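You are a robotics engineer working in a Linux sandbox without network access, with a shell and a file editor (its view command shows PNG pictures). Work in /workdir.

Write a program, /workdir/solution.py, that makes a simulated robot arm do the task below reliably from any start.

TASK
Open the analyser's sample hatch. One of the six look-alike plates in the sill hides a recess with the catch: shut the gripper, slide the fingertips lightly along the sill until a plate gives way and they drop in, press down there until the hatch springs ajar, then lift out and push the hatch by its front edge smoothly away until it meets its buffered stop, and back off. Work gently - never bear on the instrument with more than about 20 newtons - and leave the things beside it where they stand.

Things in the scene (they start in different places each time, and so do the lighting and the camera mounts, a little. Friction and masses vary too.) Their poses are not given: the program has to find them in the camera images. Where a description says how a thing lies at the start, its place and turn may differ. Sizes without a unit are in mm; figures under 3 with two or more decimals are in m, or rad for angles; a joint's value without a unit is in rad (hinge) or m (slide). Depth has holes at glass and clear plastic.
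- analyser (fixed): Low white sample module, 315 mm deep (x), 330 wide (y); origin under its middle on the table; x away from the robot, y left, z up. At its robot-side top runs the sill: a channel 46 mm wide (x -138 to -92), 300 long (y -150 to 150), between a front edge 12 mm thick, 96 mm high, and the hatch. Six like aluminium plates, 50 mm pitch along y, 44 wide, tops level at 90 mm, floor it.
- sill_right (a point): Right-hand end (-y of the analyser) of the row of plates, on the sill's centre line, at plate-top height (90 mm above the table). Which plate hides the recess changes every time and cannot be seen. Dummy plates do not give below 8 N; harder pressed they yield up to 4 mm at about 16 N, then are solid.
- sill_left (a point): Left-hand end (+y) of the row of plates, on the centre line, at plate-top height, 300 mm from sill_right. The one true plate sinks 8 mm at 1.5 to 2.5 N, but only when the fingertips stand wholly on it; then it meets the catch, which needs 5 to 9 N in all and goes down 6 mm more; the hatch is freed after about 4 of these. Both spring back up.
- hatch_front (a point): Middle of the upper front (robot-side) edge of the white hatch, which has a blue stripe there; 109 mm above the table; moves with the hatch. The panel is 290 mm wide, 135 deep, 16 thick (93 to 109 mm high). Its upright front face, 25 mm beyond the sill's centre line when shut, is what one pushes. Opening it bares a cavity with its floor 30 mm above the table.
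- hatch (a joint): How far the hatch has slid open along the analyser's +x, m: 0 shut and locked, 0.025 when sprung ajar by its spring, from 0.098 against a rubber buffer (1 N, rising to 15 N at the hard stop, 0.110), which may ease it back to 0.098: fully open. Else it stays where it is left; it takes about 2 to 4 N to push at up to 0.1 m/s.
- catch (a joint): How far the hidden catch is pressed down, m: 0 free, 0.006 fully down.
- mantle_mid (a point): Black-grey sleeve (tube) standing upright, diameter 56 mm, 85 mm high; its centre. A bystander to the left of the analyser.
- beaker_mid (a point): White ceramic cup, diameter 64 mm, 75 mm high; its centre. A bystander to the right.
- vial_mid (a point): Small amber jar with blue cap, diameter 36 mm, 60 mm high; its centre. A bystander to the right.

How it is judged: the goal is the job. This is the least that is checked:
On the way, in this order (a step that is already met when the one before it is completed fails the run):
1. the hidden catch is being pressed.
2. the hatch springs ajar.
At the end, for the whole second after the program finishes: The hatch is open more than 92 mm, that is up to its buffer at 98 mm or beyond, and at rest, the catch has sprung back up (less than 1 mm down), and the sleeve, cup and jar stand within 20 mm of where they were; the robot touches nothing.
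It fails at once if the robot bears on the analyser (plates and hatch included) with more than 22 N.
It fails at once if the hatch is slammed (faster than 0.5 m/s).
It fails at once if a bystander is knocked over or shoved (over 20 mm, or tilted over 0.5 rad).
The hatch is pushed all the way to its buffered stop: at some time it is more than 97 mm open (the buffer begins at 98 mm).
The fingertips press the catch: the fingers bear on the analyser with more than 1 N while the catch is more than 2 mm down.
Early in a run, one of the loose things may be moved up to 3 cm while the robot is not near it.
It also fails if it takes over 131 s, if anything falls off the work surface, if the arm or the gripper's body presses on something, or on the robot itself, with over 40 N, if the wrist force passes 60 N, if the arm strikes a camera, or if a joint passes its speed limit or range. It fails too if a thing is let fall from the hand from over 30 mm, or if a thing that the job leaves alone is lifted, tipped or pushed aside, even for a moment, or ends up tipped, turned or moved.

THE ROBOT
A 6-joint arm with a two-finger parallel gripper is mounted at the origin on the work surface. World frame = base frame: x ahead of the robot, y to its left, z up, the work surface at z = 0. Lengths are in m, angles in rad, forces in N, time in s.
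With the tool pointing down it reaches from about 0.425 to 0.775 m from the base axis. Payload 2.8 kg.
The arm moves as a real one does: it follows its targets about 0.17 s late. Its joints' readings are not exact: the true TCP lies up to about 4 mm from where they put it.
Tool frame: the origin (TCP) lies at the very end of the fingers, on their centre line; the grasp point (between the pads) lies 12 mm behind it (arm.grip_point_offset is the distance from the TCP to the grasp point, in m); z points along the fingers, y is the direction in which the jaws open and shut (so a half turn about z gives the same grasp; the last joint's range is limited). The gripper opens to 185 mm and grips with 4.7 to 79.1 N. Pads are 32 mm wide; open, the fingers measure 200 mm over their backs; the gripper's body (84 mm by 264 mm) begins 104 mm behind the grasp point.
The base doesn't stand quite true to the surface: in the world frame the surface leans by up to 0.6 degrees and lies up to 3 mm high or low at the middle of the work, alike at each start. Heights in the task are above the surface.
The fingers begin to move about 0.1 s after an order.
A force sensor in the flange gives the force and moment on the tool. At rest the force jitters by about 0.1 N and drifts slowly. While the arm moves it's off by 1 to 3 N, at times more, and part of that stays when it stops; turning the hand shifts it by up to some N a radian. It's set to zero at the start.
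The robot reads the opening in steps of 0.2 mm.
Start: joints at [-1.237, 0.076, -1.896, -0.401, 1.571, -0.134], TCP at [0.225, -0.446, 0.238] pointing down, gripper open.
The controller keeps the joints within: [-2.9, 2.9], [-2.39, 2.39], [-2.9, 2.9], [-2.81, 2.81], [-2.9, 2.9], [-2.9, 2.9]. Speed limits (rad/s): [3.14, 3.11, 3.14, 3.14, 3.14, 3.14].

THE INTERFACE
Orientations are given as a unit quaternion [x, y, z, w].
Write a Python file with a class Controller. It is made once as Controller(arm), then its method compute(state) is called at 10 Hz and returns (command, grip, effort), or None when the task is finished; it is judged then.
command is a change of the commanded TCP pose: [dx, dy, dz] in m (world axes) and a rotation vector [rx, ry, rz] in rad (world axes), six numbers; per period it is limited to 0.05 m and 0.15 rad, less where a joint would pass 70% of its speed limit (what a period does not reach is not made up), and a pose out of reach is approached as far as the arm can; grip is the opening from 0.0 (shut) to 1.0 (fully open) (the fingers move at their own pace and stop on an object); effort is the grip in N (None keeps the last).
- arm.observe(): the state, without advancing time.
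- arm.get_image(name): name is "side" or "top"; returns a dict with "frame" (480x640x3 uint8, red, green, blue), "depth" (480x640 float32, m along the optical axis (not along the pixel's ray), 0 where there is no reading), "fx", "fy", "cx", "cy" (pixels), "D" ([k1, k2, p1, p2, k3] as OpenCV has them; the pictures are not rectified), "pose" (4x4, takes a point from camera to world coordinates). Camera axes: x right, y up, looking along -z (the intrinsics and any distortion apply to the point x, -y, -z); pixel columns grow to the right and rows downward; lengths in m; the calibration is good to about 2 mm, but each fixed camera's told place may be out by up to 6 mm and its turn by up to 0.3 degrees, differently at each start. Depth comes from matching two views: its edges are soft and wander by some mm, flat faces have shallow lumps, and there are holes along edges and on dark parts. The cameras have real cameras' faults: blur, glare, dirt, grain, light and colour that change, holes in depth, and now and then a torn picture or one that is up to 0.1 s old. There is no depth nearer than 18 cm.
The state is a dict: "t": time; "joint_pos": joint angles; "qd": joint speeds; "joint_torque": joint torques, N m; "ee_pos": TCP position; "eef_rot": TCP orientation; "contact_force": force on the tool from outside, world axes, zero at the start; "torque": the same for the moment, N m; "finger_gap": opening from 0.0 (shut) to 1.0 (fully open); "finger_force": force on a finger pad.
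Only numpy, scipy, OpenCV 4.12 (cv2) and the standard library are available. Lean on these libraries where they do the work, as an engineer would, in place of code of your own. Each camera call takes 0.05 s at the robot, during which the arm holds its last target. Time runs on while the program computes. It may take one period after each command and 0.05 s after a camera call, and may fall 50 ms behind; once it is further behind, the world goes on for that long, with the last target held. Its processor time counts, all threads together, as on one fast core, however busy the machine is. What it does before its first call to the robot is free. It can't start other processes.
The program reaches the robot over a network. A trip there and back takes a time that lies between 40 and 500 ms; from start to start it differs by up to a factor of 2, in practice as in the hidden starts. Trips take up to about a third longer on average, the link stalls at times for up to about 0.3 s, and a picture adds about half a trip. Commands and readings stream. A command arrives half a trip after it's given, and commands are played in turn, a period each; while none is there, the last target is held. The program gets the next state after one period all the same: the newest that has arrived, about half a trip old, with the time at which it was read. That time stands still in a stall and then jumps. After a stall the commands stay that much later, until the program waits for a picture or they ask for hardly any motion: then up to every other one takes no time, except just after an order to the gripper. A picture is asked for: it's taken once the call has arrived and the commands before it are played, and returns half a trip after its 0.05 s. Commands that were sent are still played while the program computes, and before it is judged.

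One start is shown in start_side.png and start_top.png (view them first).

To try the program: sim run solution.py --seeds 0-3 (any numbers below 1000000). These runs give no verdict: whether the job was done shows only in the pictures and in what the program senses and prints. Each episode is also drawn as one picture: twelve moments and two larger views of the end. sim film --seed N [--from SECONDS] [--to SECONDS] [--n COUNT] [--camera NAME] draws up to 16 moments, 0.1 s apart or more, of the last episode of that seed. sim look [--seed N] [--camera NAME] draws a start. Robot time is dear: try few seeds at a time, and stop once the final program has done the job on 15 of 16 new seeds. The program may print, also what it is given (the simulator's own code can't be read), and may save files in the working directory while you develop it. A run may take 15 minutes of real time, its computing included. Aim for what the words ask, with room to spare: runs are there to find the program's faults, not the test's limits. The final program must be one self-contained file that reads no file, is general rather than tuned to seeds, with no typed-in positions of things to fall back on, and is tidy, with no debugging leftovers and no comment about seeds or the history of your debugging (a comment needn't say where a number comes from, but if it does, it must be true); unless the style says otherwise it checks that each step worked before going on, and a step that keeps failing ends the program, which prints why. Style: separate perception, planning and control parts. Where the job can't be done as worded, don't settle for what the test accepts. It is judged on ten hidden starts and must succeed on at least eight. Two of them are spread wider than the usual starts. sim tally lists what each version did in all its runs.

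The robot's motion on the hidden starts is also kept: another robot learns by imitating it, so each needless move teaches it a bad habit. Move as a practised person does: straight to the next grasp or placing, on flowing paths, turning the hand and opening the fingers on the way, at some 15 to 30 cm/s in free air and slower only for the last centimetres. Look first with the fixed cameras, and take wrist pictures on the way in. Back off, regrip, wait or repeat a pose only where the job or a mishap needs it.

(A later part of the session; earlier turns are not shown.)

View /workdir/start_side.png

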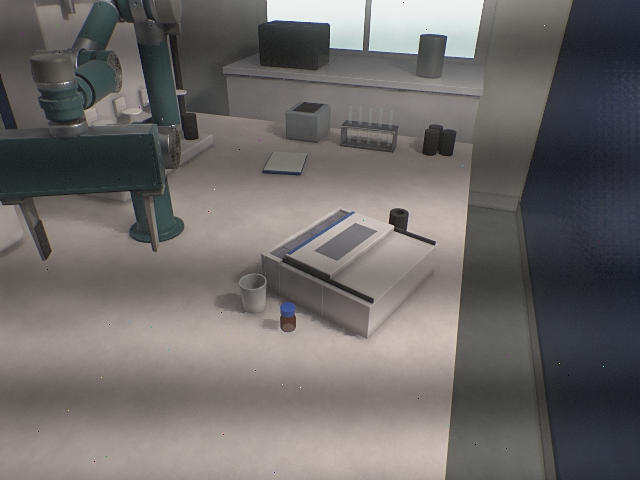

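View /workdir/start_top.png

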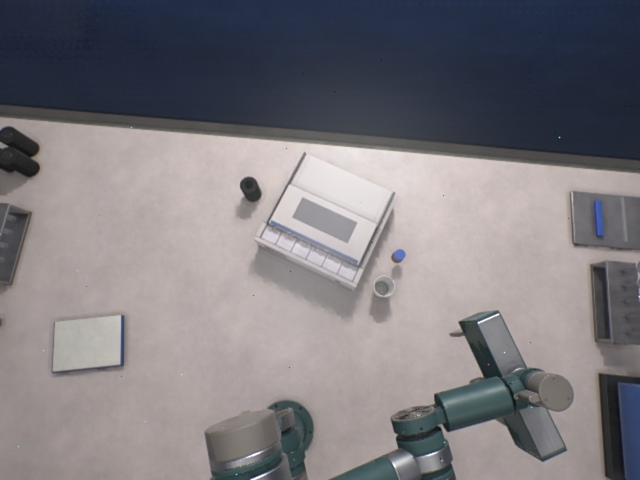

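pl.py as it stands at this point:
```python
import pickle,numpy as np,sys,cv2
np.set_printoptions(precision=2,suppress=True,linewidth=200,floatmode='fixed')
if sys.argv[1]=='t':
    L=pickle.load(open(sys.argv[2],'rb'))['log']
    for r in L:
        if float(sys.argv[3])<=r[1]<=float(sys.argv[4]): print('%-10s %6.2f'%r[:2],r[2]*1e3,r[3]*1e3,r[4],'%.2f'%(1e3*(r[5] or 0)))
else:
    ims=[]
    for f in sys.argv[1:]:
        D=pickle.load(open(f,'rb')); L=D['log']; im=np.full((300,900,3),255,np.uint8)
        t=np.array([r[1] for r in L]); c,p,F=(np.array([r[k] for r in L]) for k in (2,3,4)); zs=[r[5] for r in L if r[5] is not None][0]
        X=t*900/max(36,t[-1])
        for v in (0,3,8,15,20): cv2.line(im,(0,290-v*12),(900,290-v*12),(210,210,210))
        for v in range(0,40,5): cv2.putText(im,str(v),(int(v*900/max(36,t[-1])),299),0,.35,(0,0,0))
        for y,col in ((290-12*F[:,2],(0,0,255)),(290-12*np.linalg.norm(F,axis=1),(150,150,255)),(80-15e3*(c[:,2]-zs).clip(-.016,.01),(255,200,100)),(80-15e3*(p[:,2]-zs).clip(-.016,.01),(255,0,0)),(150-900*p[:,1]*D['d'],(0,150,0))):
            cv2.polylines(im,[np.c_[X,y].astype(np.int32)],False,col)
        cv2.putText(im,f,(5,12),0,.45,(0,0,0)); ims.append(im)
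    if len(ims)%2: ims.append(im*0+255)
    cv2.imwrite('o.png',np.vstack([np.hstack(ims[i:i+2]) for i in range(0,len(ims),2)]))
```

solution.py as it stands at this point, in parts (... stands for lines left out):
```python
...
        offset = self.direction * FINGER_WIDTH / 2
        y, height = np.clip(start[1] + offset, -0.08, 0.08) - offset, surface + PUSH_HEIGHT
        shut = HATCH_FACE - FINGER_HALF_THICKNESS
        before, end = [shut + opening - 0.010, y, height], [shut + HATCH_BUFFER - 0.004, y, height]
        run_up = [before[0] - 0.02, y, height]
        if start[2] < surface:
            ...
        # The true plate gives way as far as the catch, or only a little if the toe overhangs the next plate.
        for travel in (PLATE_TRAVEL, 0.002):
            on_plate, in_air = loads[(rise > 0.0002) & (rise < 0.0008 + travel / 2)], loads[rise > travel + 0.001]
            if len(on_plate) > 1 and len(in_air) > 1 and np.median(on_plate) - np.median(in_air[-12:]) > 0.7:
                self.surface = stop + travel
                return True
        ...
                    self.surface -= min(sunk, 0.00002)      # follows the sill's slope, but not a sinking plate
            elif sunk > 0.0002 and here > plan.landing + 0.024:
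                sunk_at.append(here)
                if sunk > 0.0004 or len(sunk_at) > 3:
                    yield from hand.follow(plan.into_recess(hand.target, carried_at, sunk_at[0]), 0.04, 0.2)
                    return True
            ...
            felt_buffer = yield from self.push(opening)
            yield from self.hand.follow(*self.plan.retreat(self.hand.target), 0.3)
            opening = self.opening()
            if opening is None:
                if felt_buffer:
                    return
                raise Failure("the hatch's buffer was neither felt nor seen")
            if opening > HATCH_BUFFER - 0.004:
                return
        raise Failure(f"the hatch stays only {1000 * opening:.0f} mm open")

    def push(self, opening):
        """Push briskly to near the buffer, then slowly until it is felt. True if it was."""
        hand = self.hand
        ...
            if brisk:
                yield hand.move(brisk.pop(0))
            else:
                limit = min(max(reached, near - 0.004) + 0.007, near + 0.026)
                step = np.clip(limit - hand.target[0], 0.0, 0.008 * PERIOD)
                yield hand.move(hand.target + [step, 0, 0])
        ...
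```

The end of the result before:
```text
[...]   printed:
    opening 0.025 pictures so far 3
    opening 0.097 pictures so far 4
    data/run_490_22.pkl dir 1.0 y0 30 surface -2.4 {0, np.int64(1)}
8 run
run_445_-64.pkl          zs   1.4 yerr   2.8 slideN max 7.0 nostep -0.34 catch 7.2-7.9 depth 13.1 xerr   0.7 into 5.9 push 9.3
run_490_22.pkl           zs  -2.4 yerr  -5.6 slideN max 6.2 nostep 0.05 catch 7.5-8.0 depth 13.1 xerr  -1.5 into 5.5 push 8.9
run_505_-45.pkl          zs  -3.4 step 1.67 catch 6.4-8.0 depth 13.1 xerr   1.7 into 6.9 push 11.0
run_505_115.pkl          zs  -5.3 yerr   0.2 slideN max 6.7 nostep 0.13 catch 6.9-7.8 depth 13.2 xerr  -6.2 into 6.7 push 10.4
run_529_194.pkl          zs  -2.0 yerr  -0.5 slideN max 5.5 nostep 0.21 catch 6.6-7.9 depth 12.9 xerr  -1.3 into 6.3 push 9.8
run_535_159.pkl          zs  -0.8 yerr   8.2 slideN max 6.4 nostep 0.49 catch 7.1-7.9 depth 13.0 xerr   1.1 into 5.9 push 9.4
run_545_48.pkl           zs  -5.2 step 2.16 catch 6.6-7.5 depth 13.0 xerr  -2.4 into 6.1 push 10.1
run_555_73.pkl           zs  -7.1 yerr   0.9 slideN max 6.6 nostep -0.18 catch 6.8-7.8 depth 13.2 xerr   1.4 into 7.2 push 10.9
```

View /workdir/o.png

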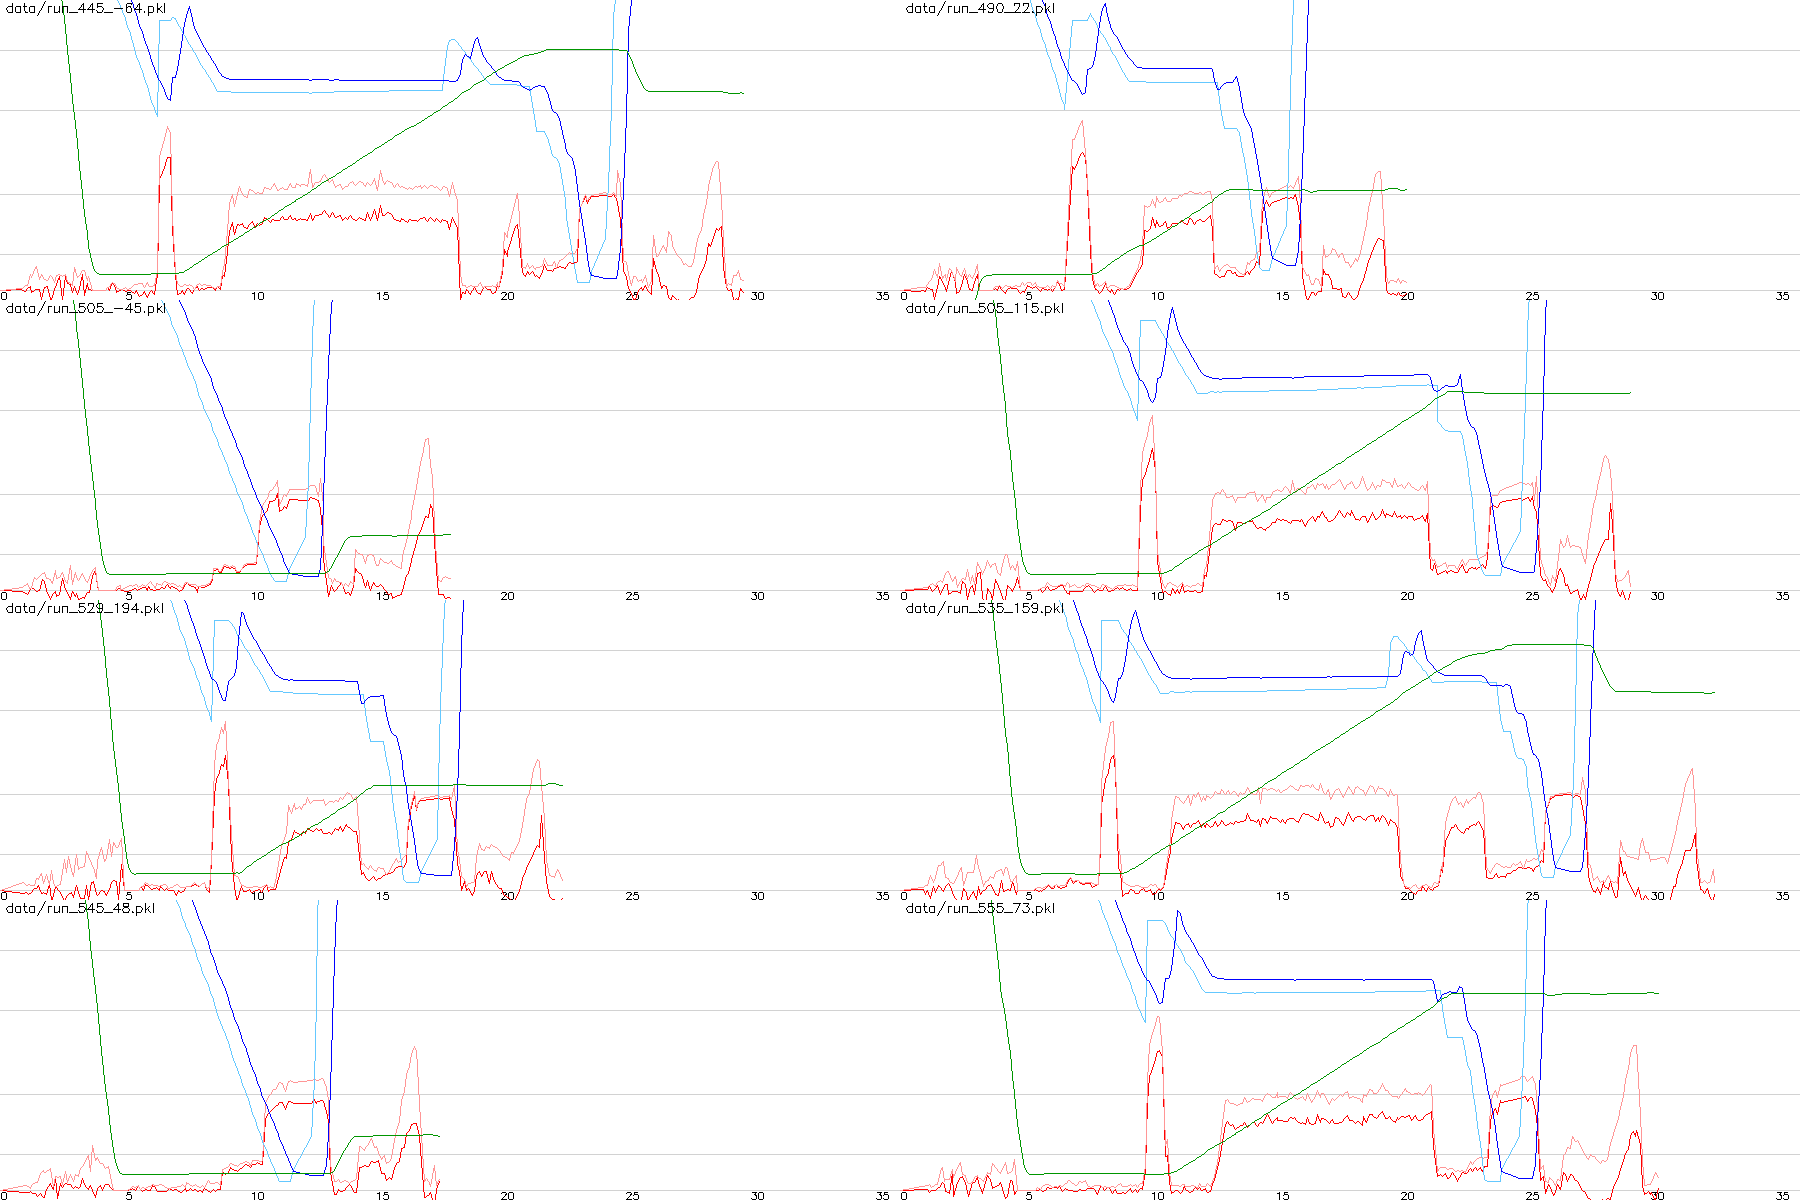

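```bash
cd /workdir; python3 - <<'E'
s=open('tail.py').read()
s=s.replace("np.median(in_air[-12:]) > 0.7:","np.median(in_air[-12:]) > 0.85:").replace("len(sunk_at) > 3","len(sunk_at) > 6")
s=s.replace("shut + HATCH_BUFFER - 0.004","shut + HATCH_BUFFER - 0.006").replace("near + 0.026","near + 0.028")
s=s.replace("""            if opening is None:
                if felt_buffer:
                    return
                raise Failure("the hatch's buffer was neither felt nor seen")
            if opening > HATCH_BUFFER - 0.004:
                return
""","""            if opening is None:
                if not felt_buffer:
                    raise Failure("the hatch's buffer was not felt, and no camera shows the hatch")
                print("Done: the buffer was felt, but no camera shows the hatch.")
                return
            if opening > HATCH_BUFFER - 0.004:
                print(f"Done: the hatch is seen {1000 * opening:.0f} mm open.")
                return
""")
open('tail.py','w').write(s)
E
cat head.py tail.py > solution.py; mv data/run_* data/old/; cat solution.py logw.py > dev.py; cat >> dev.py <<'E'
    def slide(s):
        return False
        yield
    def push(s,opening):
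        if opening==HATCH_AJAR:
            p=s.plan.push(s.hand.target,s.surface,opening); yield from s.hand.follow(p[p[:,0]<.09],.07,.15); return False
        return (yield from super().push(opening))
E
sim run dev.py --seeds 5; python3 pl.py data/run_*; python3 off.py 700-820 'fs=(.8,1.2),stall=.02'; sed -n '/planning$/,$p' solution.py
```

View /workdir/o.png

```text
seed 5: ran (30.07 s)
  peaks (forces smoothed over 0.04 s; joint_speed as a share of its limit): {'wrist_N': 13.95, 'joint_speed': 0.26}
  printed:
    The hatch is not free yet; trying the plates one by one.
    opening 0.025 pictures so far 3
    opening 0.07 pictures so far 4
    opening 0.096 pictures so far 5
    Done: the hatch is seen 96 mm open.
    data/run_577_57.pkl dir -1.0 y0 107 surface -5.0 {0}
seed 5 drawn, picture: /workdir/pics/film_36_5.png
1 run
700 True peak 14.4 t 38.0 k 5 Nmax 5.3 lost 0.00 heavy 0.00 maxh 106 y0 231 [4.1 1.3 2.7] Done: the hatch is seen 106 mm open.
701 True peak 14.1 t 31.4 k 2 Nmax 4.5 lost 0.00 heavy 0.00 maxh 107 y0 44 [-5.9 -3.1  2.1] Done: the hatch is seen 107 mm open.
702 True peak 15.0 t 28.6 k 2 Nmax 4.2 lost 0.00 heavy 0.00 maxh 107 y0 126 [-7.8  2.8 -3.2] Done: the hatch is seen 107 mm open.
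703 True peak 14.4 t 26.2 k 2 Nmax 4.6 lost 0.00 heavy 0.00 maxh 107 y0 115 [ 1.4  0.9 -0.7] Done: the hatch is seen 107 mm open.
704 True peak 14.2 t 28.1 k 3 Nmax 5.1 lost 0.00 heavy 0.00 maxh 106 y0 74 [8.4 1.8 2.2] Done: the hatch is seen 106 mm open.
705 True peak 14.5 t 31.9 k 4 Nmax 4.7 lost 0.00 heavy 0.00 maxh 107 y0 204 [ 0.9 -0.4  1.1] Done: the hatch is seen 107 mm open.
706 True peak 14.8 t 19.3 k 0 Nmax 2.4 lost 0.68 heavy 0.00 maxh 107 y0 15 [ 0.5  1.9 -0.4] Done: the hatch is seen 107 mm open.
707 True peak 14.5 t 23.1 k 1 Nmax 4.0 lost 0.00 heavy 0.00 maxh 104 y0 54 [-2.6  2.7  0.3] Done: the hatch is seen 104 mm open.
708 True peak 14.8 t 34.8 k 5 Nmax 5.1 lost 0.14 heavy 0.00 maxh 107 y0 10 [ 7.1  8.5 -6.1] Done: the hatch is seen 107 mm open.
709 True peak 15.0 t 22.2 k 1 Nmax 4.0 lost 0.00 heavy 0.00 maxh 107 y0 58 [-4.6 -0.8 -0.4] Done: the hatch is seen 107 mm open.
710 True peak 13.6 t 24.4 k 3 Nmax 4.3 lost 0.00 heavy 0.00 maxh 106 y0 223 [-3.7  3.   0.6] Done: the hatch is seen 106 mm open.
711 True peak 14.4 t 29.2 k 4 Nmax 4.6 lost 0.00 heavy 0.00 maxh 107 y0 229 [-1.3  2.9  1.4] Done: the hatch is seen 107 mm open.
712 True peak 14.6 t 19.2 k 0 Nmax 1.6 lost 0.63 heavy 0.00 maxh 107 y0 32 [ 1.4  6.1 -3. ] Done: the hatch is seen 107 mm open.
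713 True peak 15.0 t 22.6 k 0 Nmax 2.2 lost 0.70 heavy 0.00 maxh 107 y0 141 [-0.8 -1.2  2. ] Done: the hatch is seen 107 mm open.
714 True peak 15.0 t 33.9 k 5 Nmax 4.6 lost 0.14 heavy 0.00 maxh 107 y0 13 [ 3.2 -1.1 -4.9] Done: the hatch is seen 107 mm open.
715 True peak 13.8 t 33.7 k 5 Nmax 5.2 lost 0.00 heavy 0.00 maxh 106 y0 253 [-3.1  0.9 -2.4] Done: the hatch is seen 106 mm open.
716 True peak 14.3 t 32.2 k 3 Nmax 4.7 lost 0.00 heavy 0.00 maxh 106 y0 62 [-0.3  6.7  7.1] Done: the hatch is seen 106 mm open.
717 True peak 14.4 t 17.3 k 0 Nmax 1.9 lost 0.76 heavy 0.00 maxh 107 y0 140 [ 3.7 -3.8 -0.8] Done: the hatch is seen 107 mm open.
718 True peak 15.0 t 28.7 k 2 Nmax 4.2 lost 0.03 heavy 0.00 maxh 107 y0 16 [ 0.2 10.4  4.8] Done: the hatch is seen 107 mm open.
719 True peak 14.5 t 19.8 k 0 Nmax 2.1 lost 0.57 heavy 0.00 maxh 107 y0 88 [-1.5 -1.7 -7.3] Done: the hatch is seen 107 mm open.
720 True peak 13.9 t 21.1 k 1 Nmax 4.0 lost 0.00 heavy 0.00 maxh 106 y0 95 [-2.8 -3.3 -4.3] Done: the hatch is seen 106 mm open.
721 True peak 15.1 t 33.3 k 4 Nmax 4.8 lost 0.00 heavy 0.00 maxh 107 y0 253 [-2.8 -1.   2. ] Done: the hatch is seen 107 mm open.
722 True peak 14.3 t 33.5 k 5 Nmax 5.9 lost 0.00 heavy 0.00 maxh 106 y0 194 [ 0.8 -1.6 -2.2] Done: the hatch is seen 106 mm open.
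723 True peak 14.2 t 22.2 k 2 Nmax 4.7 lost 0.00 heavy 0.00 maxh 106 y0 117 [-2.6  1.2 -9.4] Done: the hatch is seen 106 mm open.
724 True peak 14.2 t 23.5 k 2 Nmax 4.9 lost 0.00 heavy 0.00 maxh 106 y0 103 [-2.1 -4.1 -5.8] Done: the hatch is seen 106 mm open.
725 True peak 14.1 t 29.6 k 3 Nmax 4.5 lost 0.00 heavy 0.00 maxh 106 y0 283 [ 3.7 -3.8 -2.7] Done: the hatch is seen 106 mm open.
726 True peak 14.7 t 23.2 k 0 Nmax 2.2 lost 0.75 heavy 0.00 maxh 107 y0 157 [-0.5 -3.   0.5] Done: the hatch is seen 107 mm open.
727 True peak 14.2 t 32.0 k 4 Nmax 5.0 lost 0.00 heavy 0.00 maxh 106 y0 259 [-1.1  1.5  5. ] Done: the hatch is seen 106 mm open.
728 True peak 15.0 t 30.4 k 3 Nmax 4.7 lost 0.00 heavy 0.00 maxh 107 y0 26 [ 9.6 -5.4 -5.3] Done: the hatch is seen 107 mm open.
729 True peak 14.2 t 24.4 k 2 Nmax 4.0 lost 0.00 heavy 0.00 maxh 106 y0 56 [ 5.4 -1.7 -2.5] Done: the hatch is seen 106 mm open.
730 True peak 14.3 t 35.6 k 5 Nmax 6.1 lost 0.00 heavy 0.00 maxh 107 y0 238 [-4. -2.  2.] Done: the hatch is seen 107 mm open.
731 True peak 14.5 t 34.0 k 3 Nmax 4.6 lost 0.01 heavy 0.00 maxh 106 y0 3 [-5.2 -2.4  2.4] Done: the hatch is seen 106 mm open.
732 True peak 14.3 t 19.8 k 1 Nmax 4.0 lost 0.00 heavy 0.00 maxh 107 y0 278 [-0.   4.  -2.6] Done: the hatch is seen 107 mm open.
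733 True peak 13.6 t 26.9 k 2 Nmax 4.9 lost 0.00 heavy 0.00 maxh 106 y0 116 [-0.8 -4.8 -2.6] Done: the hatch is seen 106 mm open.
734 True peak 14.3 t 30.4 k 4 Nmax 5.1 lost 0.00 heavy 0.00 maxh 105 y0 136 [-5.9  7.8 -0.2] Done: the hatch is seen 105 mm open.
735 True peak 14.5 t 37.0 k 5 Nmax 5.2 lost 0.14 heavy 0.00 maxh 107 y0 55 [-2.6 -3.8  0.8] Done: the hatch is seen 107 mm open.
736 True peak 14.1 t 21.3 k 1 Nmax 4.0 lost 0.00 heavy 0.00 maxh 106 y0 101 [-0.   2.8 -0.7] Done: the hatch is seen 106 mm open.
737 True peak 14.4 t 31.0 k 4 Nmax 4.8 lost 0.00 heavy 0.00 maxh 107 y0 80 [ 0.2  5.1 -1.7] Done: the hatch is seen 107 mm open.
738 True peak 14.6 t 28.1 k 1 Nmax 3.2 lost 0.00 heavy 0.00 maxh 107 y0 93 [ 7.7 -2.   5. ] Done: the hatch is seen 107 mm open.
739 True peak 14.4 t 30.4 k 4 Nmax 5.0 lost 0.00 heavy 0.00 maxh 107 y0 200 [ 1.2 -1.9 -0.7] Done: the hatch is seen 107 mm open.
740 True peak 14.3 t 19.6 k 0 Nmax 1.4 lost 0.81 heavy 0.00 maxh 107 y0 249 [-5.6 -0.1 -2.4] Done: the hatch is seen 107 mm open.
741 True peak 14.0 t 24.9 k 3 Nmax 5.9 lost 0.00 heavy 0.00 maxh 106 y0 28 [ 0.   4.7 -3.6] Done: the hatch is seen 106 mm open.
742 True peak 14.9 t 38.0 k 5 Nmax 5.5 lost 0.00 heavy 0.00 maxh 107 y0 96 [ 4.1 -1.6 -1.7] Done: the hatch is seen 107 mm open.
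743 True peak 14.5 t 26.7 k 2 Nmax 4.6 lost 0.00 heavy 0.00 maxh 107 y0 23 [-1.4  3.  -1.2] Done: the hatch is seen 107 mm open.
744 True peak 14.0 t 22.7 k 1 Nmax 4.0 lost 0.00 heavy 0.00 maxh 105 y0 13 [-0.5 -5.6  4. ] Done: the hatch is seen 105 mm open.
745 True peak 14.3 t 20.9 k 1 Nmax 4.0 lost 0.00 heavy 0.00 maxh 107 y0 69 [-4.9 -7.1  1.8] Done: the hatch is seen 107 mm open.
746 True peak 13.7 t 26.6 k 3 Nmax 4.5 lost 0.00 heavy 0.00 maxh 106 y0 128 [1.9 4.3 0.6] Done: the hatch is seen 106 mm open.
747 True peak 13.4 t 25.0 k 3 Nmax 4.4 lost 0.00 heavy 0.00 maxh 106 y0 98 [-2.3  1.2 -1.6] Done: the hatch is seen 106 mm open.
748 True peak 13.7 t 22.7 k 1 Nmax 4.0 lost 0.00 heavy 0.00 maxh 106 y0 4 [0.2 2.  2.6] Done: the hatch is seen 106 mm open.
749 True peak 14.7 t 29.7 k 4 Nmax 4.5 lost 0.00 heavy 0.00 maxh 107 y0 196 [ 1.  -3.1  4.5] Done: the hatch is seen 107 mm open.
750 True peak 14.7 t 19.5 k 1 Nmax 4.0 lost 0.00 heavy 0.00 maxh 107 y0 163 [-6.1  0.5 -4.2] Done: the hatch is seen 107 mm open.
751 True peak 14.5 t 24.8 k 2 Nmax 5.1 lost 0.00 heavy 0.00 maxh 107 y0 65 [-2.5  3.7 -4.8] Done: the hatch is seen 107 mm open.
752 True peak 14.4 t 27.6 k 2 Nmax 4.5 lost 0.00 heavy 0.00 maxh 106 y0 98 [ 0.3  4.2 -6.7] Done: the hatch is seen 106 mm open.
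753 True peak 14.1 t 33.6 k 5 Nmax 6.3 lost 0.15 heavy 0.00 maxh 106 y0 49 [ 3.9 -0.5 -0.9] Done: the hatch is seen 106 mm open.
754 True peak 14.1 t 32.4 k 4 Nmax 5.1 lost 0.00 heavy 0.00 maxh 106 y0 209 [ 3.9 -7.8  0.9] Done: the hatch is seen 106 mm open.
755 True peak 14.4 t 33.2 k 5 Nmax 5.4 lost 0.00 heavy 0.00 maxh 107 y0 198 [ 2.9  4.6 -2.8] Done: the hatch is seen 107 mm open.
756 True peak 14.4 t 36.4 k 5 Nmax 5.1 lost 0.15 heavy 0.00 maxh 107 y0 46 [-3.4  3.5  1.7] Done: the hatch is seen 107 mm open.
757 True peak 14.6 t 22.9 k 1 Nmax 4.0 lost 0.00 heavy 0.00 maxh 107 y0 139 [6.9 2.7 2.3] Done: the hatch is seen 107 mm open.
758 True peak 13.5 t 22.5 k 2 Nmax 3.9 lost 0.00 heavy 0.00 maxh 106 y0 134 [6.5 1.4 4.9] Done: the hatch is seen 106 mm open.
759 True peak 14.6 t 19.9 k 1 Nmax 4.0 lost 0.00 heavy 0.00 maxh 107 y0 106 [0.5 0.4 1. ] Done: the hatch is seen 107 mm open.
760 True peak 13.5 t 18.2 k 0 Nmax 1.5 lost 0.80 heavy 0.00 maxh 106 y0 53 [0.1 1.9 1.3] Done: the hatch is seen 106 mm open.
761 True peak 14.2 t 31.5 k 5 Nmax 5.5 lost 0.15 heavy 0.00 maxh 106 y0 22 [ 5.   1.5 -3.8] Done: the hatch is seen 106 mm open.
762 True peak 14.4 t 33.1 k 4 Nmax 6.5 lost 0.00 heavy 0.00 maxh 107 y0 85 [-4.6  2.   1.1] Done: the hatch is seen 107 mm open.
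763 True peak 13.8 t 20.6 k 0 Nmax 1.5 lost 0.80 heavy 0.00 maxh 106 y0 85 [-0.3  0.7  3.9] Done: the hatch is seen 106 mm open.
764 True peak 13.6 t 33.9 k 5 Nmax 5.3 lost 0.00 heavy 0.00 maxh 106 y0 129 [-0.8  6.3 -1.1] Done: the hatch is seen 106 mm open.
765 True peak 14.3 t 32.2 k 5 Nmax 5.0 lost 0.00 heavy 0.00 maxh 107 y0 180 [1.  5.3 2.8] Done: the hatch is seen 107 mm open.
766 True peak 13.7 t 32.2 k 5 Nmax 6.1 lost 0.15 heavy 0.00 maxh 106 y0 13 [-2.5  1.2 -1.3] Done: the hatch is seen 106 mm open.
767 True peak 14.6 t 28.8 k 2 Nmax 4.4 lost 0.00 heavy 0.00 maxh 107 y0 55 [-2.4  2.5  1. ] Done: the hatch is seen 107 mm open.
768 True peak 14.7 t 32.9 k 5 Nmax 4.7 lost 0.13 heavy 0.00 maxh 107 y0 53 [ 6.9 -1.9  3.2] Done: the hatch is seen 107 mm open.
769 True peak 15.4 t 28.5 k 2 Nmax 4.4 lost 0.00 heavy 0.00 maxh 108 y0 80 [ 4.1 -0.4 -4.6] Done: the hatch is seen 108 mm open.
770 True peak 14.5 t 34.9 k 5 Nmax 5.1 lost 0.00 heavy 0.00 maxh 107 y0 146 [ 2.  -2.4  2.3] Done: the hatch is seen 107 mm open.
771 True peak 14.9 t 24.3 k 1 Nmax 4.0 lost 0.00 heavy 0.00 maxh 107 y0 66 [ 0.5 -0.  -2.2] Done: the hatch is seen 107 mm open.
772 True peak 14.6 t 28.1 k 1 Nmax 4.0 lost 0.00 heavy 0.00 maxh 106 y0 181 [-4.5  1.1 -1.2] Done: the hatch is seen 106 mm open.
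773 True peak 14.0 t 29.4 k 3 Nmax 5.0 lost 0.00 heavy 0.00 maxh 106 y0 167 [-5.6  2.1  2.6] Done: the hatch is seen 106 mm open.
774 True peak 14.4 t 29.7 k 2 Nmax 4.2 lost 0.00 heavy 0.00 maxh 107 y0 56 [2.3 2.9 3.8] Done: the hatch is seen 107 mm open.
775 True peak 14.5 t 32.1 k 5 Nmax 6.5 lost 0.00 heavy 0.00 maxh 107 y0 107 [ 0.6 -0.4 -4.9] Done: the hatch is seen 107 mm open.
776 True peak 14.1 t 28.0 k 2 Nmax 4.1 lost 0.01 heavy 0.00 maxh 106 y0 105 [-4.4 -4.9 -3.6] Done: the hatch is seen 106 mm open.
777 True peak 14.3 t 18.4 k 0 Nmax 1.9 lost 0.65 heavy 0.00 maxh 107 y0 67 [-6.   2.4 -1.6] Done: the hatch is seen 107 mm open.
778 True peak 14.6 t 32.6 k 5 Nmax 5.1 lost 0.14 heavy 0.00 maxh 107 y0 68 [-0.4 -0.1 -1.1] Done: the hatch is seen 107 mm open.
779 True peak 13.9 t 35.3 k 5 Nmax 5.2 lost 0.00 heavy 0.00 maxh 106 y0 185 [0.6 1.2 3.4] Done: the hatch is seen 106 mm open.
780 True peak 14.4 t 18.9 k 0 Nmax 1.7 lost 0.72 heavy 0.00 maxh 107 y0 148 [-5.4 -2.8 -2.1] Done: the hatch is seen 107 mm open.
781 True peak 14.7 t 37.9 k 5 Nmax 6.2 lost 0.15 heavy 0.00 maxh 107 y0 49 [-2.3  4.4  4.3] Done: the hatch is seen 107 mm open.
782 True peak 13.5 t 22.8 k 2 Nmax 3.8 lost 0.00 heavy 0.00 maxh 105 y0 229 [-5.6  7.1  2.3] Done: the hatch is seen 105 mm open.
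783 True peak 14.4 t 27.6 k 2 Nmax 4.4 lost 0.00 heavy 0.00 maxh 107 y0 164 [-7.2  4.7 -1.3] Done: the hatch is seen 107 mm open.
784 True peak 14.0 t 25.2 k 3 Nmax 4.5 lost 0.00 heavy 0.00 maxh 106 y0 142 [ 3.7 -0.2  1.6] Done: the hatch is seen 106 mm open.
785 True peak 14.7 t 32.2 k 3 Nmax 5.3 lost 0.00 heavy 0.00 maxh 107 y0 160 [-0.4 -3.3 -0.7] Done: the hatch is seen 107 mm open.
786 True peak 14.5 t 26.1 k 3 Nmax 4.2 lost 0.00 heavy 0.00 maxh 107 y0 330 [-1.6 -5.7 -3.2] Done: the hatch is seen 107 mm open.
787 True peak 14.4 t 29.2 k 3 Nmax 5.1 lost 0.00 heavy 0.00 maxh 107 y0 36 [-3.4 -2.7 -4.9] Done: the hatch is seen 107 mm open.
788 True peak 14.6 t 31.8 k 3 Nmax 4.6 lost 0.00 heavy 0.00 maxh 107 y0 275 [-2.8 -5.4 -3.1] Done: the hatch is seen 107 mm open.
789 True peak 13.9 t 27.8 k 2 Nmax 4.0 lost 0.00 heavy 0.00 maxh 106 y0 139 [ 1.6 -0.1  6.3] Done: the hatch is seen 106 mm open.
790 True peak 14.9 t 26.9 k 1 Nmax 4.0 lost 0.00 heavy 0.00 maxh 107 y0 251 [-7.5 -7.6 -0. ] Done: the hatch is seen 107 mm open.
791 True peak 14.3 t 22.0 k 0 Nmax 1.6 lost 0.72 heavy 0.00 maxh 107 y0 62 [ 1.1 -3.  -3. ] Done: the hatch is seen 107 mm open.
792 True peak 14.1 t 22.1 k 1 Nmax 4.0 lost 0.00 heavy 0.00 maxh 106 y0 247 [ 1.  -3.2 -1.5] Done: the hatch is seen 106 mm open.
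793 True peak 14.1 t 25.1 k 1 Nmax 4.0 lost 0.00 heavy 0.00 maxh 106 y0 282 [ 6.6 -4.   4.9] Done: the hatch is seen 106 mm open.
794 True peak 14.2 t 22.7 k 1 Nmax 4.0 lost 0.00 heavy 0.00 maxh 106 y0 49 [-6.  -2.6  5.2] Done: the hatch is seen 106 mm open.
795 True peak 13.9 t 17.4 k 0 Nmax 1.3 lost 0.81 heavy 0.00 maxh 106 y0 58 [ 0.7 -4.8  0.2] Done: the hatch is seen 106 mm open.
796 True peak 14.1 t 35.2 k 5 Nmax 5.8 lost 0.14 heavy 0.00 maxh 106 y0 49 [ 5.9 -1.  -2.4] Done: the hatch is seen 106 mm open.
797 True peak 14.6 t 22.1 k 1 Nmax 4.0 lost 0.00 heavy 0.00 maxh 107 y0 131 [ 0.9 11.5 -0.3] Done: the hatch is seen 107 mm open.
798 True peak 14.7 t 30.6 k 3 Nmax 4.9 lost 0.00 heavy 0.00 maxh 107 y0 149 [ 2.1  6.  -0.8] Done: the hatch is seen 107 mm open.
799 True peak 14.4 t 32.9 k 4 Nmax 5.0 lost 0.00 heavy 0.00 maxh 107 y0 71 [-1.3 -0.1  1.3] Done: the hatch is seen 107 mm open.
800 True peak 14.6 t 32.5 k 4 Nmax 4.9 lost 0.00 heavy 0.00 maxh 107 y0 152 [ 4.3  2.4 -2.4] Done: the hatch is seen 107 mm open.
801 True peak 14.4 t 28.3 k 2 Nmax 6.2 lost 0.00 heavy 0.00 maxh 107 y0 31 [3.3 1.5 0.8] Done: the hatch is seen 107 mm open.
802 True peak 15.3 t 21.0 k 0 Nmax 1.5 lost 0.70 heavy 0.00 maxh 108 y0 173 [ 3.1 -1.2 -5.2] Done: the hatch is seen 108 mm open.
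803 True peak 14.8 t 35.6 k 4 Nmax 6.1 lost 0.00 heavy 0.00 maxh 107 y0 62 [-2.7 -1.  -2.2] Done: the hatch is seen 107 mm open.
804 True peak 14.2 t 36.8 k 5 Nmax 5.1 lost 0.00 heavy 0.00 maxh 107 y0 134 [ 4.8 -2.4  1.1] Done: the hatch is seen 107 mm open.
805 True peak 14.6 t 34.7 k 5 Nmax 5.1 lost 0.14 heavy 0.00 maxh 107 y0 17 [-0.3 -0.  -1.2] Done: the hatch is seen 107 mm open.
806 True peak 13.6 t 30.3 k 4 Nmax 5.0 lost 0.00 heavy 0.00 maxh 106 y0 124 [-3.1 -1.5  3.7] Done: the hatch is seen 106 mm open.
807 True peak 14.9 t 38.3 k 4 Nmax 5.1 lost 0.00 heavy 0.00 maxh 107 y0 176 [-3.   1.   8.4] Done: the hatch is seen 107 mm open.
808 True peak 14.3 t 20.6 k 0 Nmax 1.7 lost 0.71 heavy 0.00 maxh 107 y0 109 [-3.5  0.1  0.5] Done: the hatch is seen 107 mm open.
809 True peak 14.0 t 22.8 k 1 Nmax 4.0 lost 0.00 heavy 0.00 maxh 106 y0 263 [ 0.1  2.7 -3.2] Done: the hatch is seen 106 mm open.
810 True peak 14.3 t 22.9 k 1 Nmax 4.0 lost 0.00 heavy 0.00 maxh 107 y0 74 [-2.8  6.5  2.8] Done: the hatch is seen 107 mm open.
811 True peak 14.1 t 25.0 k 1 Nmax 4.0 lost 0.00 heavy 0.00 maxh 106 y0 201 [-5.5 -2.8  0.1] Done: the hatch is seen 106 mm open.
812 True peak 14.8 t 36.3 k 5 Nmax 5.2 lost 0.00 heavy 0.00 maxh 107 y0 104 [9.2 1.4 0.9] Done: the hatch is seen 107 mm open.
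< truncated lines 125-256 >
...       offset = self.direction * FINGER_WIDTH / 2
        y, height = np.clip(start[1] + offset, -0.08, 0.08) - offset, surface + PUSH_HEIGHT
        shut = HATCH_FACE - FINGER_HALF_THICKNESS
        before, end = [shut + opening - 0.010, y, height], [shut + HATCH_BUFFER - 0.006, y, height]
        run_up = [before[0] - 0.02, y, height]
        if start[2] < surface:
            clear = [*start[:2], surface + 0.002]
            way_in = [bezier(start, clear), bezier(clear, [*start[:2], height + 0.004], run_up, before)]
        else:
            way_in = [bezier(start, [*run_up[:2], start[2]], run_up, before)]
        return np.vstack([*way_in, bezier(before, end)])

    @staticmethod
    def retreat(start):
        """Back off the hatch's face and up; and speeds that let the buffer relax without flinging the hatch."""
        path = bezier(start, start + [-0.03, 0, 0], start + [-0.04, 0, 0.01], start + [-0.05, 0, 0.07])
        return path, np.interp(np.linalg.norm(path - start, axis=1), [0.008, 0.04], [0.025, 0.16])


# ------------------------------------------------------------------------------------------- control

GRIP_FORCE = 30.0
LONGEST_DELAY = 12                        # periods from a command to the reading that shows it carried out
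START_SAG = 0.0008                        # the arm starts this far below its commanded pose
CREEP_SPEED = 0.005
SLIDE_SPEED = 0.018
SLIDE_LOAD = (4.0, 5.8)                   # the range aimed for
SLIDE_GAIN = 1.5e-4                       # m/s per N; low, because the readings come late
CARRIED = 2.6                             # more than the true plate bears at the top of its travel
FIRM = 3.5                                # more than it bears anywhere short of the catch
HEAVY = 8.5                               # a dummy plate is yielding
HARD = 11.5                               # more than the catch needs


class Hand:
    """The heel's target, place and load in the sill frame; makes the commands that move it."""

    def __init__(self, plan, state):
        self.plan = plan
        self.bias = np.zeros(3)
        self.tcp = state["ee_pos"] + START_SAG * UP
        self.orientation = Rotation.from_quat(state["eef_rot"])
        self.target = self._heel(self.tcp, self.orientation)
        self.update(state)

    def _heel(self, tcp, orientation):
        return self.plan.sill.to_local(tcp + orientation.apply(self.plan.heel))

    def update(self, state):
        self.place = self._heel(state["ee_pos"], Rotation.from_quat(state["eef_rot"]))
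        self.reading = state["contact_force"] @ self.plan.sill.axes
        self.is_shut = state["finger_gap"] < 0.02

    @property
    def force(self):
        return self.reading - self.bias

    def move(self, target, orientation=None):
        orientation = self.orientation if orientation is None else orientation
        tcp = self.plan.sill.to_world(target) - orientation.apply(self.plan.heel)
        command = np.r_[tcp - self.tcp, (orientation * self.orientation.inv()).as_rotvec()]
        self.target, self.tcp, self.orientation = np.array(target, float), tcp, orientation
        return command

    def follow(self, path, speed, acceleration):
        for point in paced(path, speed, acceleration)[0]:
            yield self.move(point)

    def catch_up(self):
        """Hold until the readings show the heel at its target."""
        for _ in range(20):
            if np.linalg.norm(self.place - self.target) < 0.002:
                return
            yield self.move(self.target)

    def lower(self, speed, floor):
        """One period's step down, not below `floor`."""
        height = self.target[2]
        return self.move([*self.target[:2], min(height, max(height - speed * PERIOD, floor))])

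    def safe_floor(self):
        """The lowest target that a dummy plate's spring (2 N/mm) takes up gently, however late the readings are."""
        return self.place[2] - np.clip((HARD + 2.0 - self.force[2]) / 2000.0, 0.0, 0.003)


class Controller:
    """Runs the steps of the job. Each step is a generator that yields one command per period."""

    def __init__(self, arm):
        self.arm = arm
        self.steps = self.plan = self.hand = None
        self.shut = {}                    # the shut hatch's frame as each camera sees it
        self.surface = None               # height of the plate tops as felt
        self.dummies = set()              # plates that have carried the fingertips

    def compute(self, state):
        try:
            if self.steps is None:
                self.look(state)
                self.steps = self.job()
            self.hand.update(state)
            return next(self.steps), 0.0, GRIP_FORCE
        except Failure as failure:
            print(f"Stopped: {failure}.")
        except StopIteration:
            pass
        return None

    def job(self):
        try:
            yield from self.approach()
            yield from self.release_hatch()
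            yield from self.open_hatch()
        except Failure:
            start = self.hand.target
            yield from self.hand.follow(bezier(start, start + 0.06 * UP), 0.15, 0.3)
            raise

    def look(self, state):
        """Find the analyser; look again if a camera misses it or the two disagree."""
        for looks_left in (2, 1, 0):
            views = {name: View(self.arm.get_image(name)) for name in ("top", "side")}
            self.shut = locate_hatch(views)
            if (len(self.shut) == 2 and agree(*self.shut.values())) or (len(self.shut) == 1 and not looks_left):
                self.plan = Plan(sill_frame(views, self.shut), state)
                self.hand = Hand(self.plan, state)
                return
        raise Failure("the cameras disagree on the analyser's place" if self.shut else "the analyser is not in view")

    def opening(self):
        """The hatch's opening, or None if no camera can make it out. The side camera sees under the hand."""
        for name in ("side", "top", "side"):
            if name in self.shut:
                opening = measure_opening(View(self.arm.get_image(name)), self.shut[name])
                if opening is not None:
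                    return opening
        return None

    def approach(self):
        """Swing over to the first plate, turning and shutting the hand on the way."""
        hand = self.hand
        turn = Slerp([0, 1], Rotation.concatenate([hand.orientation, self.plan.orientation]))
        for point, done in zip(*paced(self.plan.approach(hand.target), 0.28, 0.45, CREEP_SPEED)):
            share = min(done / 0.9, 1.0)
            yield hand.move(point, turn(share * share * (3 - 2 * share)))
        if not hand.is_shut:
            yield from hand.catch_up()
        if not hand.is_shut:
            raise Failure("the gripper does not shut")

    def release_hatch(self):
        """Find the true plate and press its catch; if the slide does not get there, try the plates one by one."""
        plan, hand = self.plan, self.hand
        if (yield from self.touch_down()):
            if (yield from self.press()):
                return
        elif (yield from self.slide()) and (yield from self.press(dropped_in=True)):
            return
        print("The hatch is not free yet; trying the plates one by one.")
        for shifts in ([-0.003, 0, 0, 0, 0, 0], [0.006, 0.008, 0.008, 0.008, 0.008, 0.004]):
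            untried = dict(enumerate(plan.stands + shifts))
            while untried:
                here = plan.along(hand.target)
                plate = min(untried, key=lambda n: (n in self.dummies, abs(untried[n] - here)))
                yield from hand.follow(plan.hop(hand.target, untried.pop(plate), self.surface), 0.15, 0.3)
                yield from hand.catch_up()
                hand.bias = hand.reading
                if (yield from self.press()):
                    return
        raise Failure("no plate frees the hatch")

    def touch_down(self):
        """Feel down to the first plate, zero the force and learn the plates' height. True if that plate gave way."""
        hand = self.hand
        heights, readings = [], []
        for _ in range(200):
            if hand.place[2] > HOVER + 0.002:
                hand.bias = hand.reading
            elif hand.force[2] > FIRM and readings:
                break
            elif hand.place[2] < -HOVER - PLATE_TRAVEL - 0.004:
                raise Failure("the sill is not where it was seen")
            else:
                heights.append(hand.place[2])
                readings.append(hand.reading)
                hand.bias = np.median(readings[:8], axis=0)
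            yield hand.lower(CREEP_SPEED, min(hand.safe_floor(), HOVER - 0.003))
        else:
            raise Failure("the arm does not come down to the sill")

        stop = (heights[-1] + hand.place[2]) / 2
        rise, loads = np.array(heights) - stop, np.array(readings)[:, 2]
        # The true plate gives way as far as the catch, or only a little if the toe overhangs the next plate.
        for travel in (PLATE_TRAVEL, 0.002):
            on_plate, in_air = loads[(rise > 0.0002) & (rise < 0.0008 + travel / 2)], loads[rise > travel + 0.001]
            if len(on_plate) > 1 and len(in_air) > 1 and np.median(on_plate) - np.median(in_air[-12:]) > 0.85:
                self.surface = stop + travel
                return True
        self.surface = hand.place[2]
        hand.bias = np.median(readings[-12:], axis=0)
        self.dummies.add(0)
        return False

    def slide(self):
        """Slide lightly along the sill. True, with the fingertips wholly on it, once a plate gives way."""
        plan, hand = self.plan, self.hand
        along, end, speed, trim = plan.landing, plan.stands[-1] + 0.006, 0.0, 0.0
        for _ in range(3):
            yield hand.move(plan.sliding(along, self.surface))
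        carried_at, sunk_at, lingered = plan.landing, [], 0
        while lingered < 2 * LONGEST_DELAY:
            here, sunk, load = plan.along(hand.place), self.surface - hand.place[2], hand.force[2]
            if here > plan.landing + 0.008 and (load > HEAVY or np.linalg.norm(hand.force) > 14.0):
                return False
            if load > FIRM or (load > CARRIED and sunk < 0.0002):
                carried_at, sunk_at = here, []
                self.dummies.update(np.flatnonzero(np.abs(here - PLATE_CENTRES) < 0.012))
                if load < HEAVY - 1.0:
                    self.surface -= min(sunk, 0.00002)      # follows the sill's slope, but not a sinking plate
            elif sunk > 0.0002 and here > plan.landing + 0.024:
                sunk_at.append(here)
                if sunk > 0.0004 or len(sunk_at) > 6:
                    yield from hand.follow(plan.into_recess(hand.target, carried_at, sunk_at[0]), 0.04, 0.2)
                    return True
            elif sunk < -0.0007:
                hand.bias = hand.bias + 0.2 * hand.force

            if not plan.is_eased(here):
                trim = min(trim + SLIDE_GAIN * (np.clip(load, *SLIDE_LOAD) - load) * PERIOD, 0.0008)
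            speed = min(speed + 0.06 * PERIOD, SLIDE_SPEED, max(CREEP_SPEED, 1.5 * (plan.stands[-1] - along)))
            along = min(along + speed * PERIOD, end)
            lingered += along == end
            yield hand.move(plan.sliding(along, self.surface - trim))
        return False

    def press(self, dropped_in=False):
        """Press down where the fingertips stand, short of the catch's end stop. True if the hatch is then ajar.

        After a drop the catch's height follows from the plates'; otherwise it is felt for. The target stays
        within a dummy plate's give until the fingertips are surely in the recess.
        """
        hand = self.hand
        catch, free_down_to = self.surface - PLATE_TRAVEL, np.inf
        in_recess = pressed = False
        targets = deque([np.inf], maxlen=LONGEST_DELAY)
        for _ in range(100):
            height, load = hand.place[2], hand.force[2]
            on_top = not dropped_in and height > self.surface - 0.0007
            if dropped_in:
                in_recess |= load <= FIRM and height < self.surface - 0.0032
            elif load <= FIRM:
                catch, free_down_to = min(catch, height), height
            elif free_down_to is not None:
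                catch, free_down_to = np.clip(catch, height, free_down_to), None
            pressed = catch - height > CATCH_RELEASE + 0.0006
            if pressed or load > (FIRM if on_top else HARD):
                break
            shortfall = max(0.0, height - targets[0])       # what the joints' stiction keeps back
            floor = self.surface - 0.001 if on_top else catch - CATCH_TRAVEL + 0.0006 - shortfall
            yield hand.lower(0.012, floor if in_recess or on_top else max(floor, hand.safe_floor()))
            targets.append(hand.target[2])
        if catch - hand.place[2] < CATCH_RELEASE - 0.001:
            return False
        opening = self.opening()
        return pressed if opening is None else opening > HATCH_AJAR / 2

    def open_hatch(self):
        """Push the hatch into its buffer and back off; push again if it is then seen short of it."""
        opening = HATCH_AJAR
        for _ in range(2):
            felt_buffer = yield from self.push(opening)
            yield from self.hand.follow(*self.plan.retreat(self.hand.target), 0.3)
            opening = self.opening()
            if opening is None:
                if not felt_buffer:
                    raise Failure("the hatch's buffer was not felt, and no camera shows the hatch")
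                print("Done: the buffer was felt, but no camera shows the hatch.")
                return
            if opening > HATCH_BUFFER - 0.004:
                print(f"Done: the hatch is seen {1000 * opening:.0f} mm open.")
                return
        raise Failure(f"the hatch stays only {1000 * opening:.0f} mm open")

    def push(self, opening):
        """Push briskly to near the buffer, then slowly until it is felt. True if it was."""
        hand = self.hand
        path = self.plan.push(hand.target, self.surface, opening)
        near = path[-1, 0]
        brisk, drags = list(paced(path, 0.07, 0.15, 0.008)[0]), []
        for _ in range(len(brisk) + 60):
            reached, drag = hand.place[0], -hand.force[0]
            if near - 0.045 < reached < near - 0.012:
                drags.append(drag)
            if reached > near - 0.012 and drag > (np.median(drags) if drags else 3.0) + 3.0:
                return True
            if drag > HARD and hand.place[2] > self.surface:
                return False
            if brisk:
                yield hand.move(brisk.pop(0))
            else:
                limit = min(max(reached, near - 0.004) + 0.007, near + 0.028)
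                step = np.clip(limit - hand.target[0], 0.0, 0.008 * PERIOD)
                yield hand.move(hand.target + [step, 0, 0])
        return False
```

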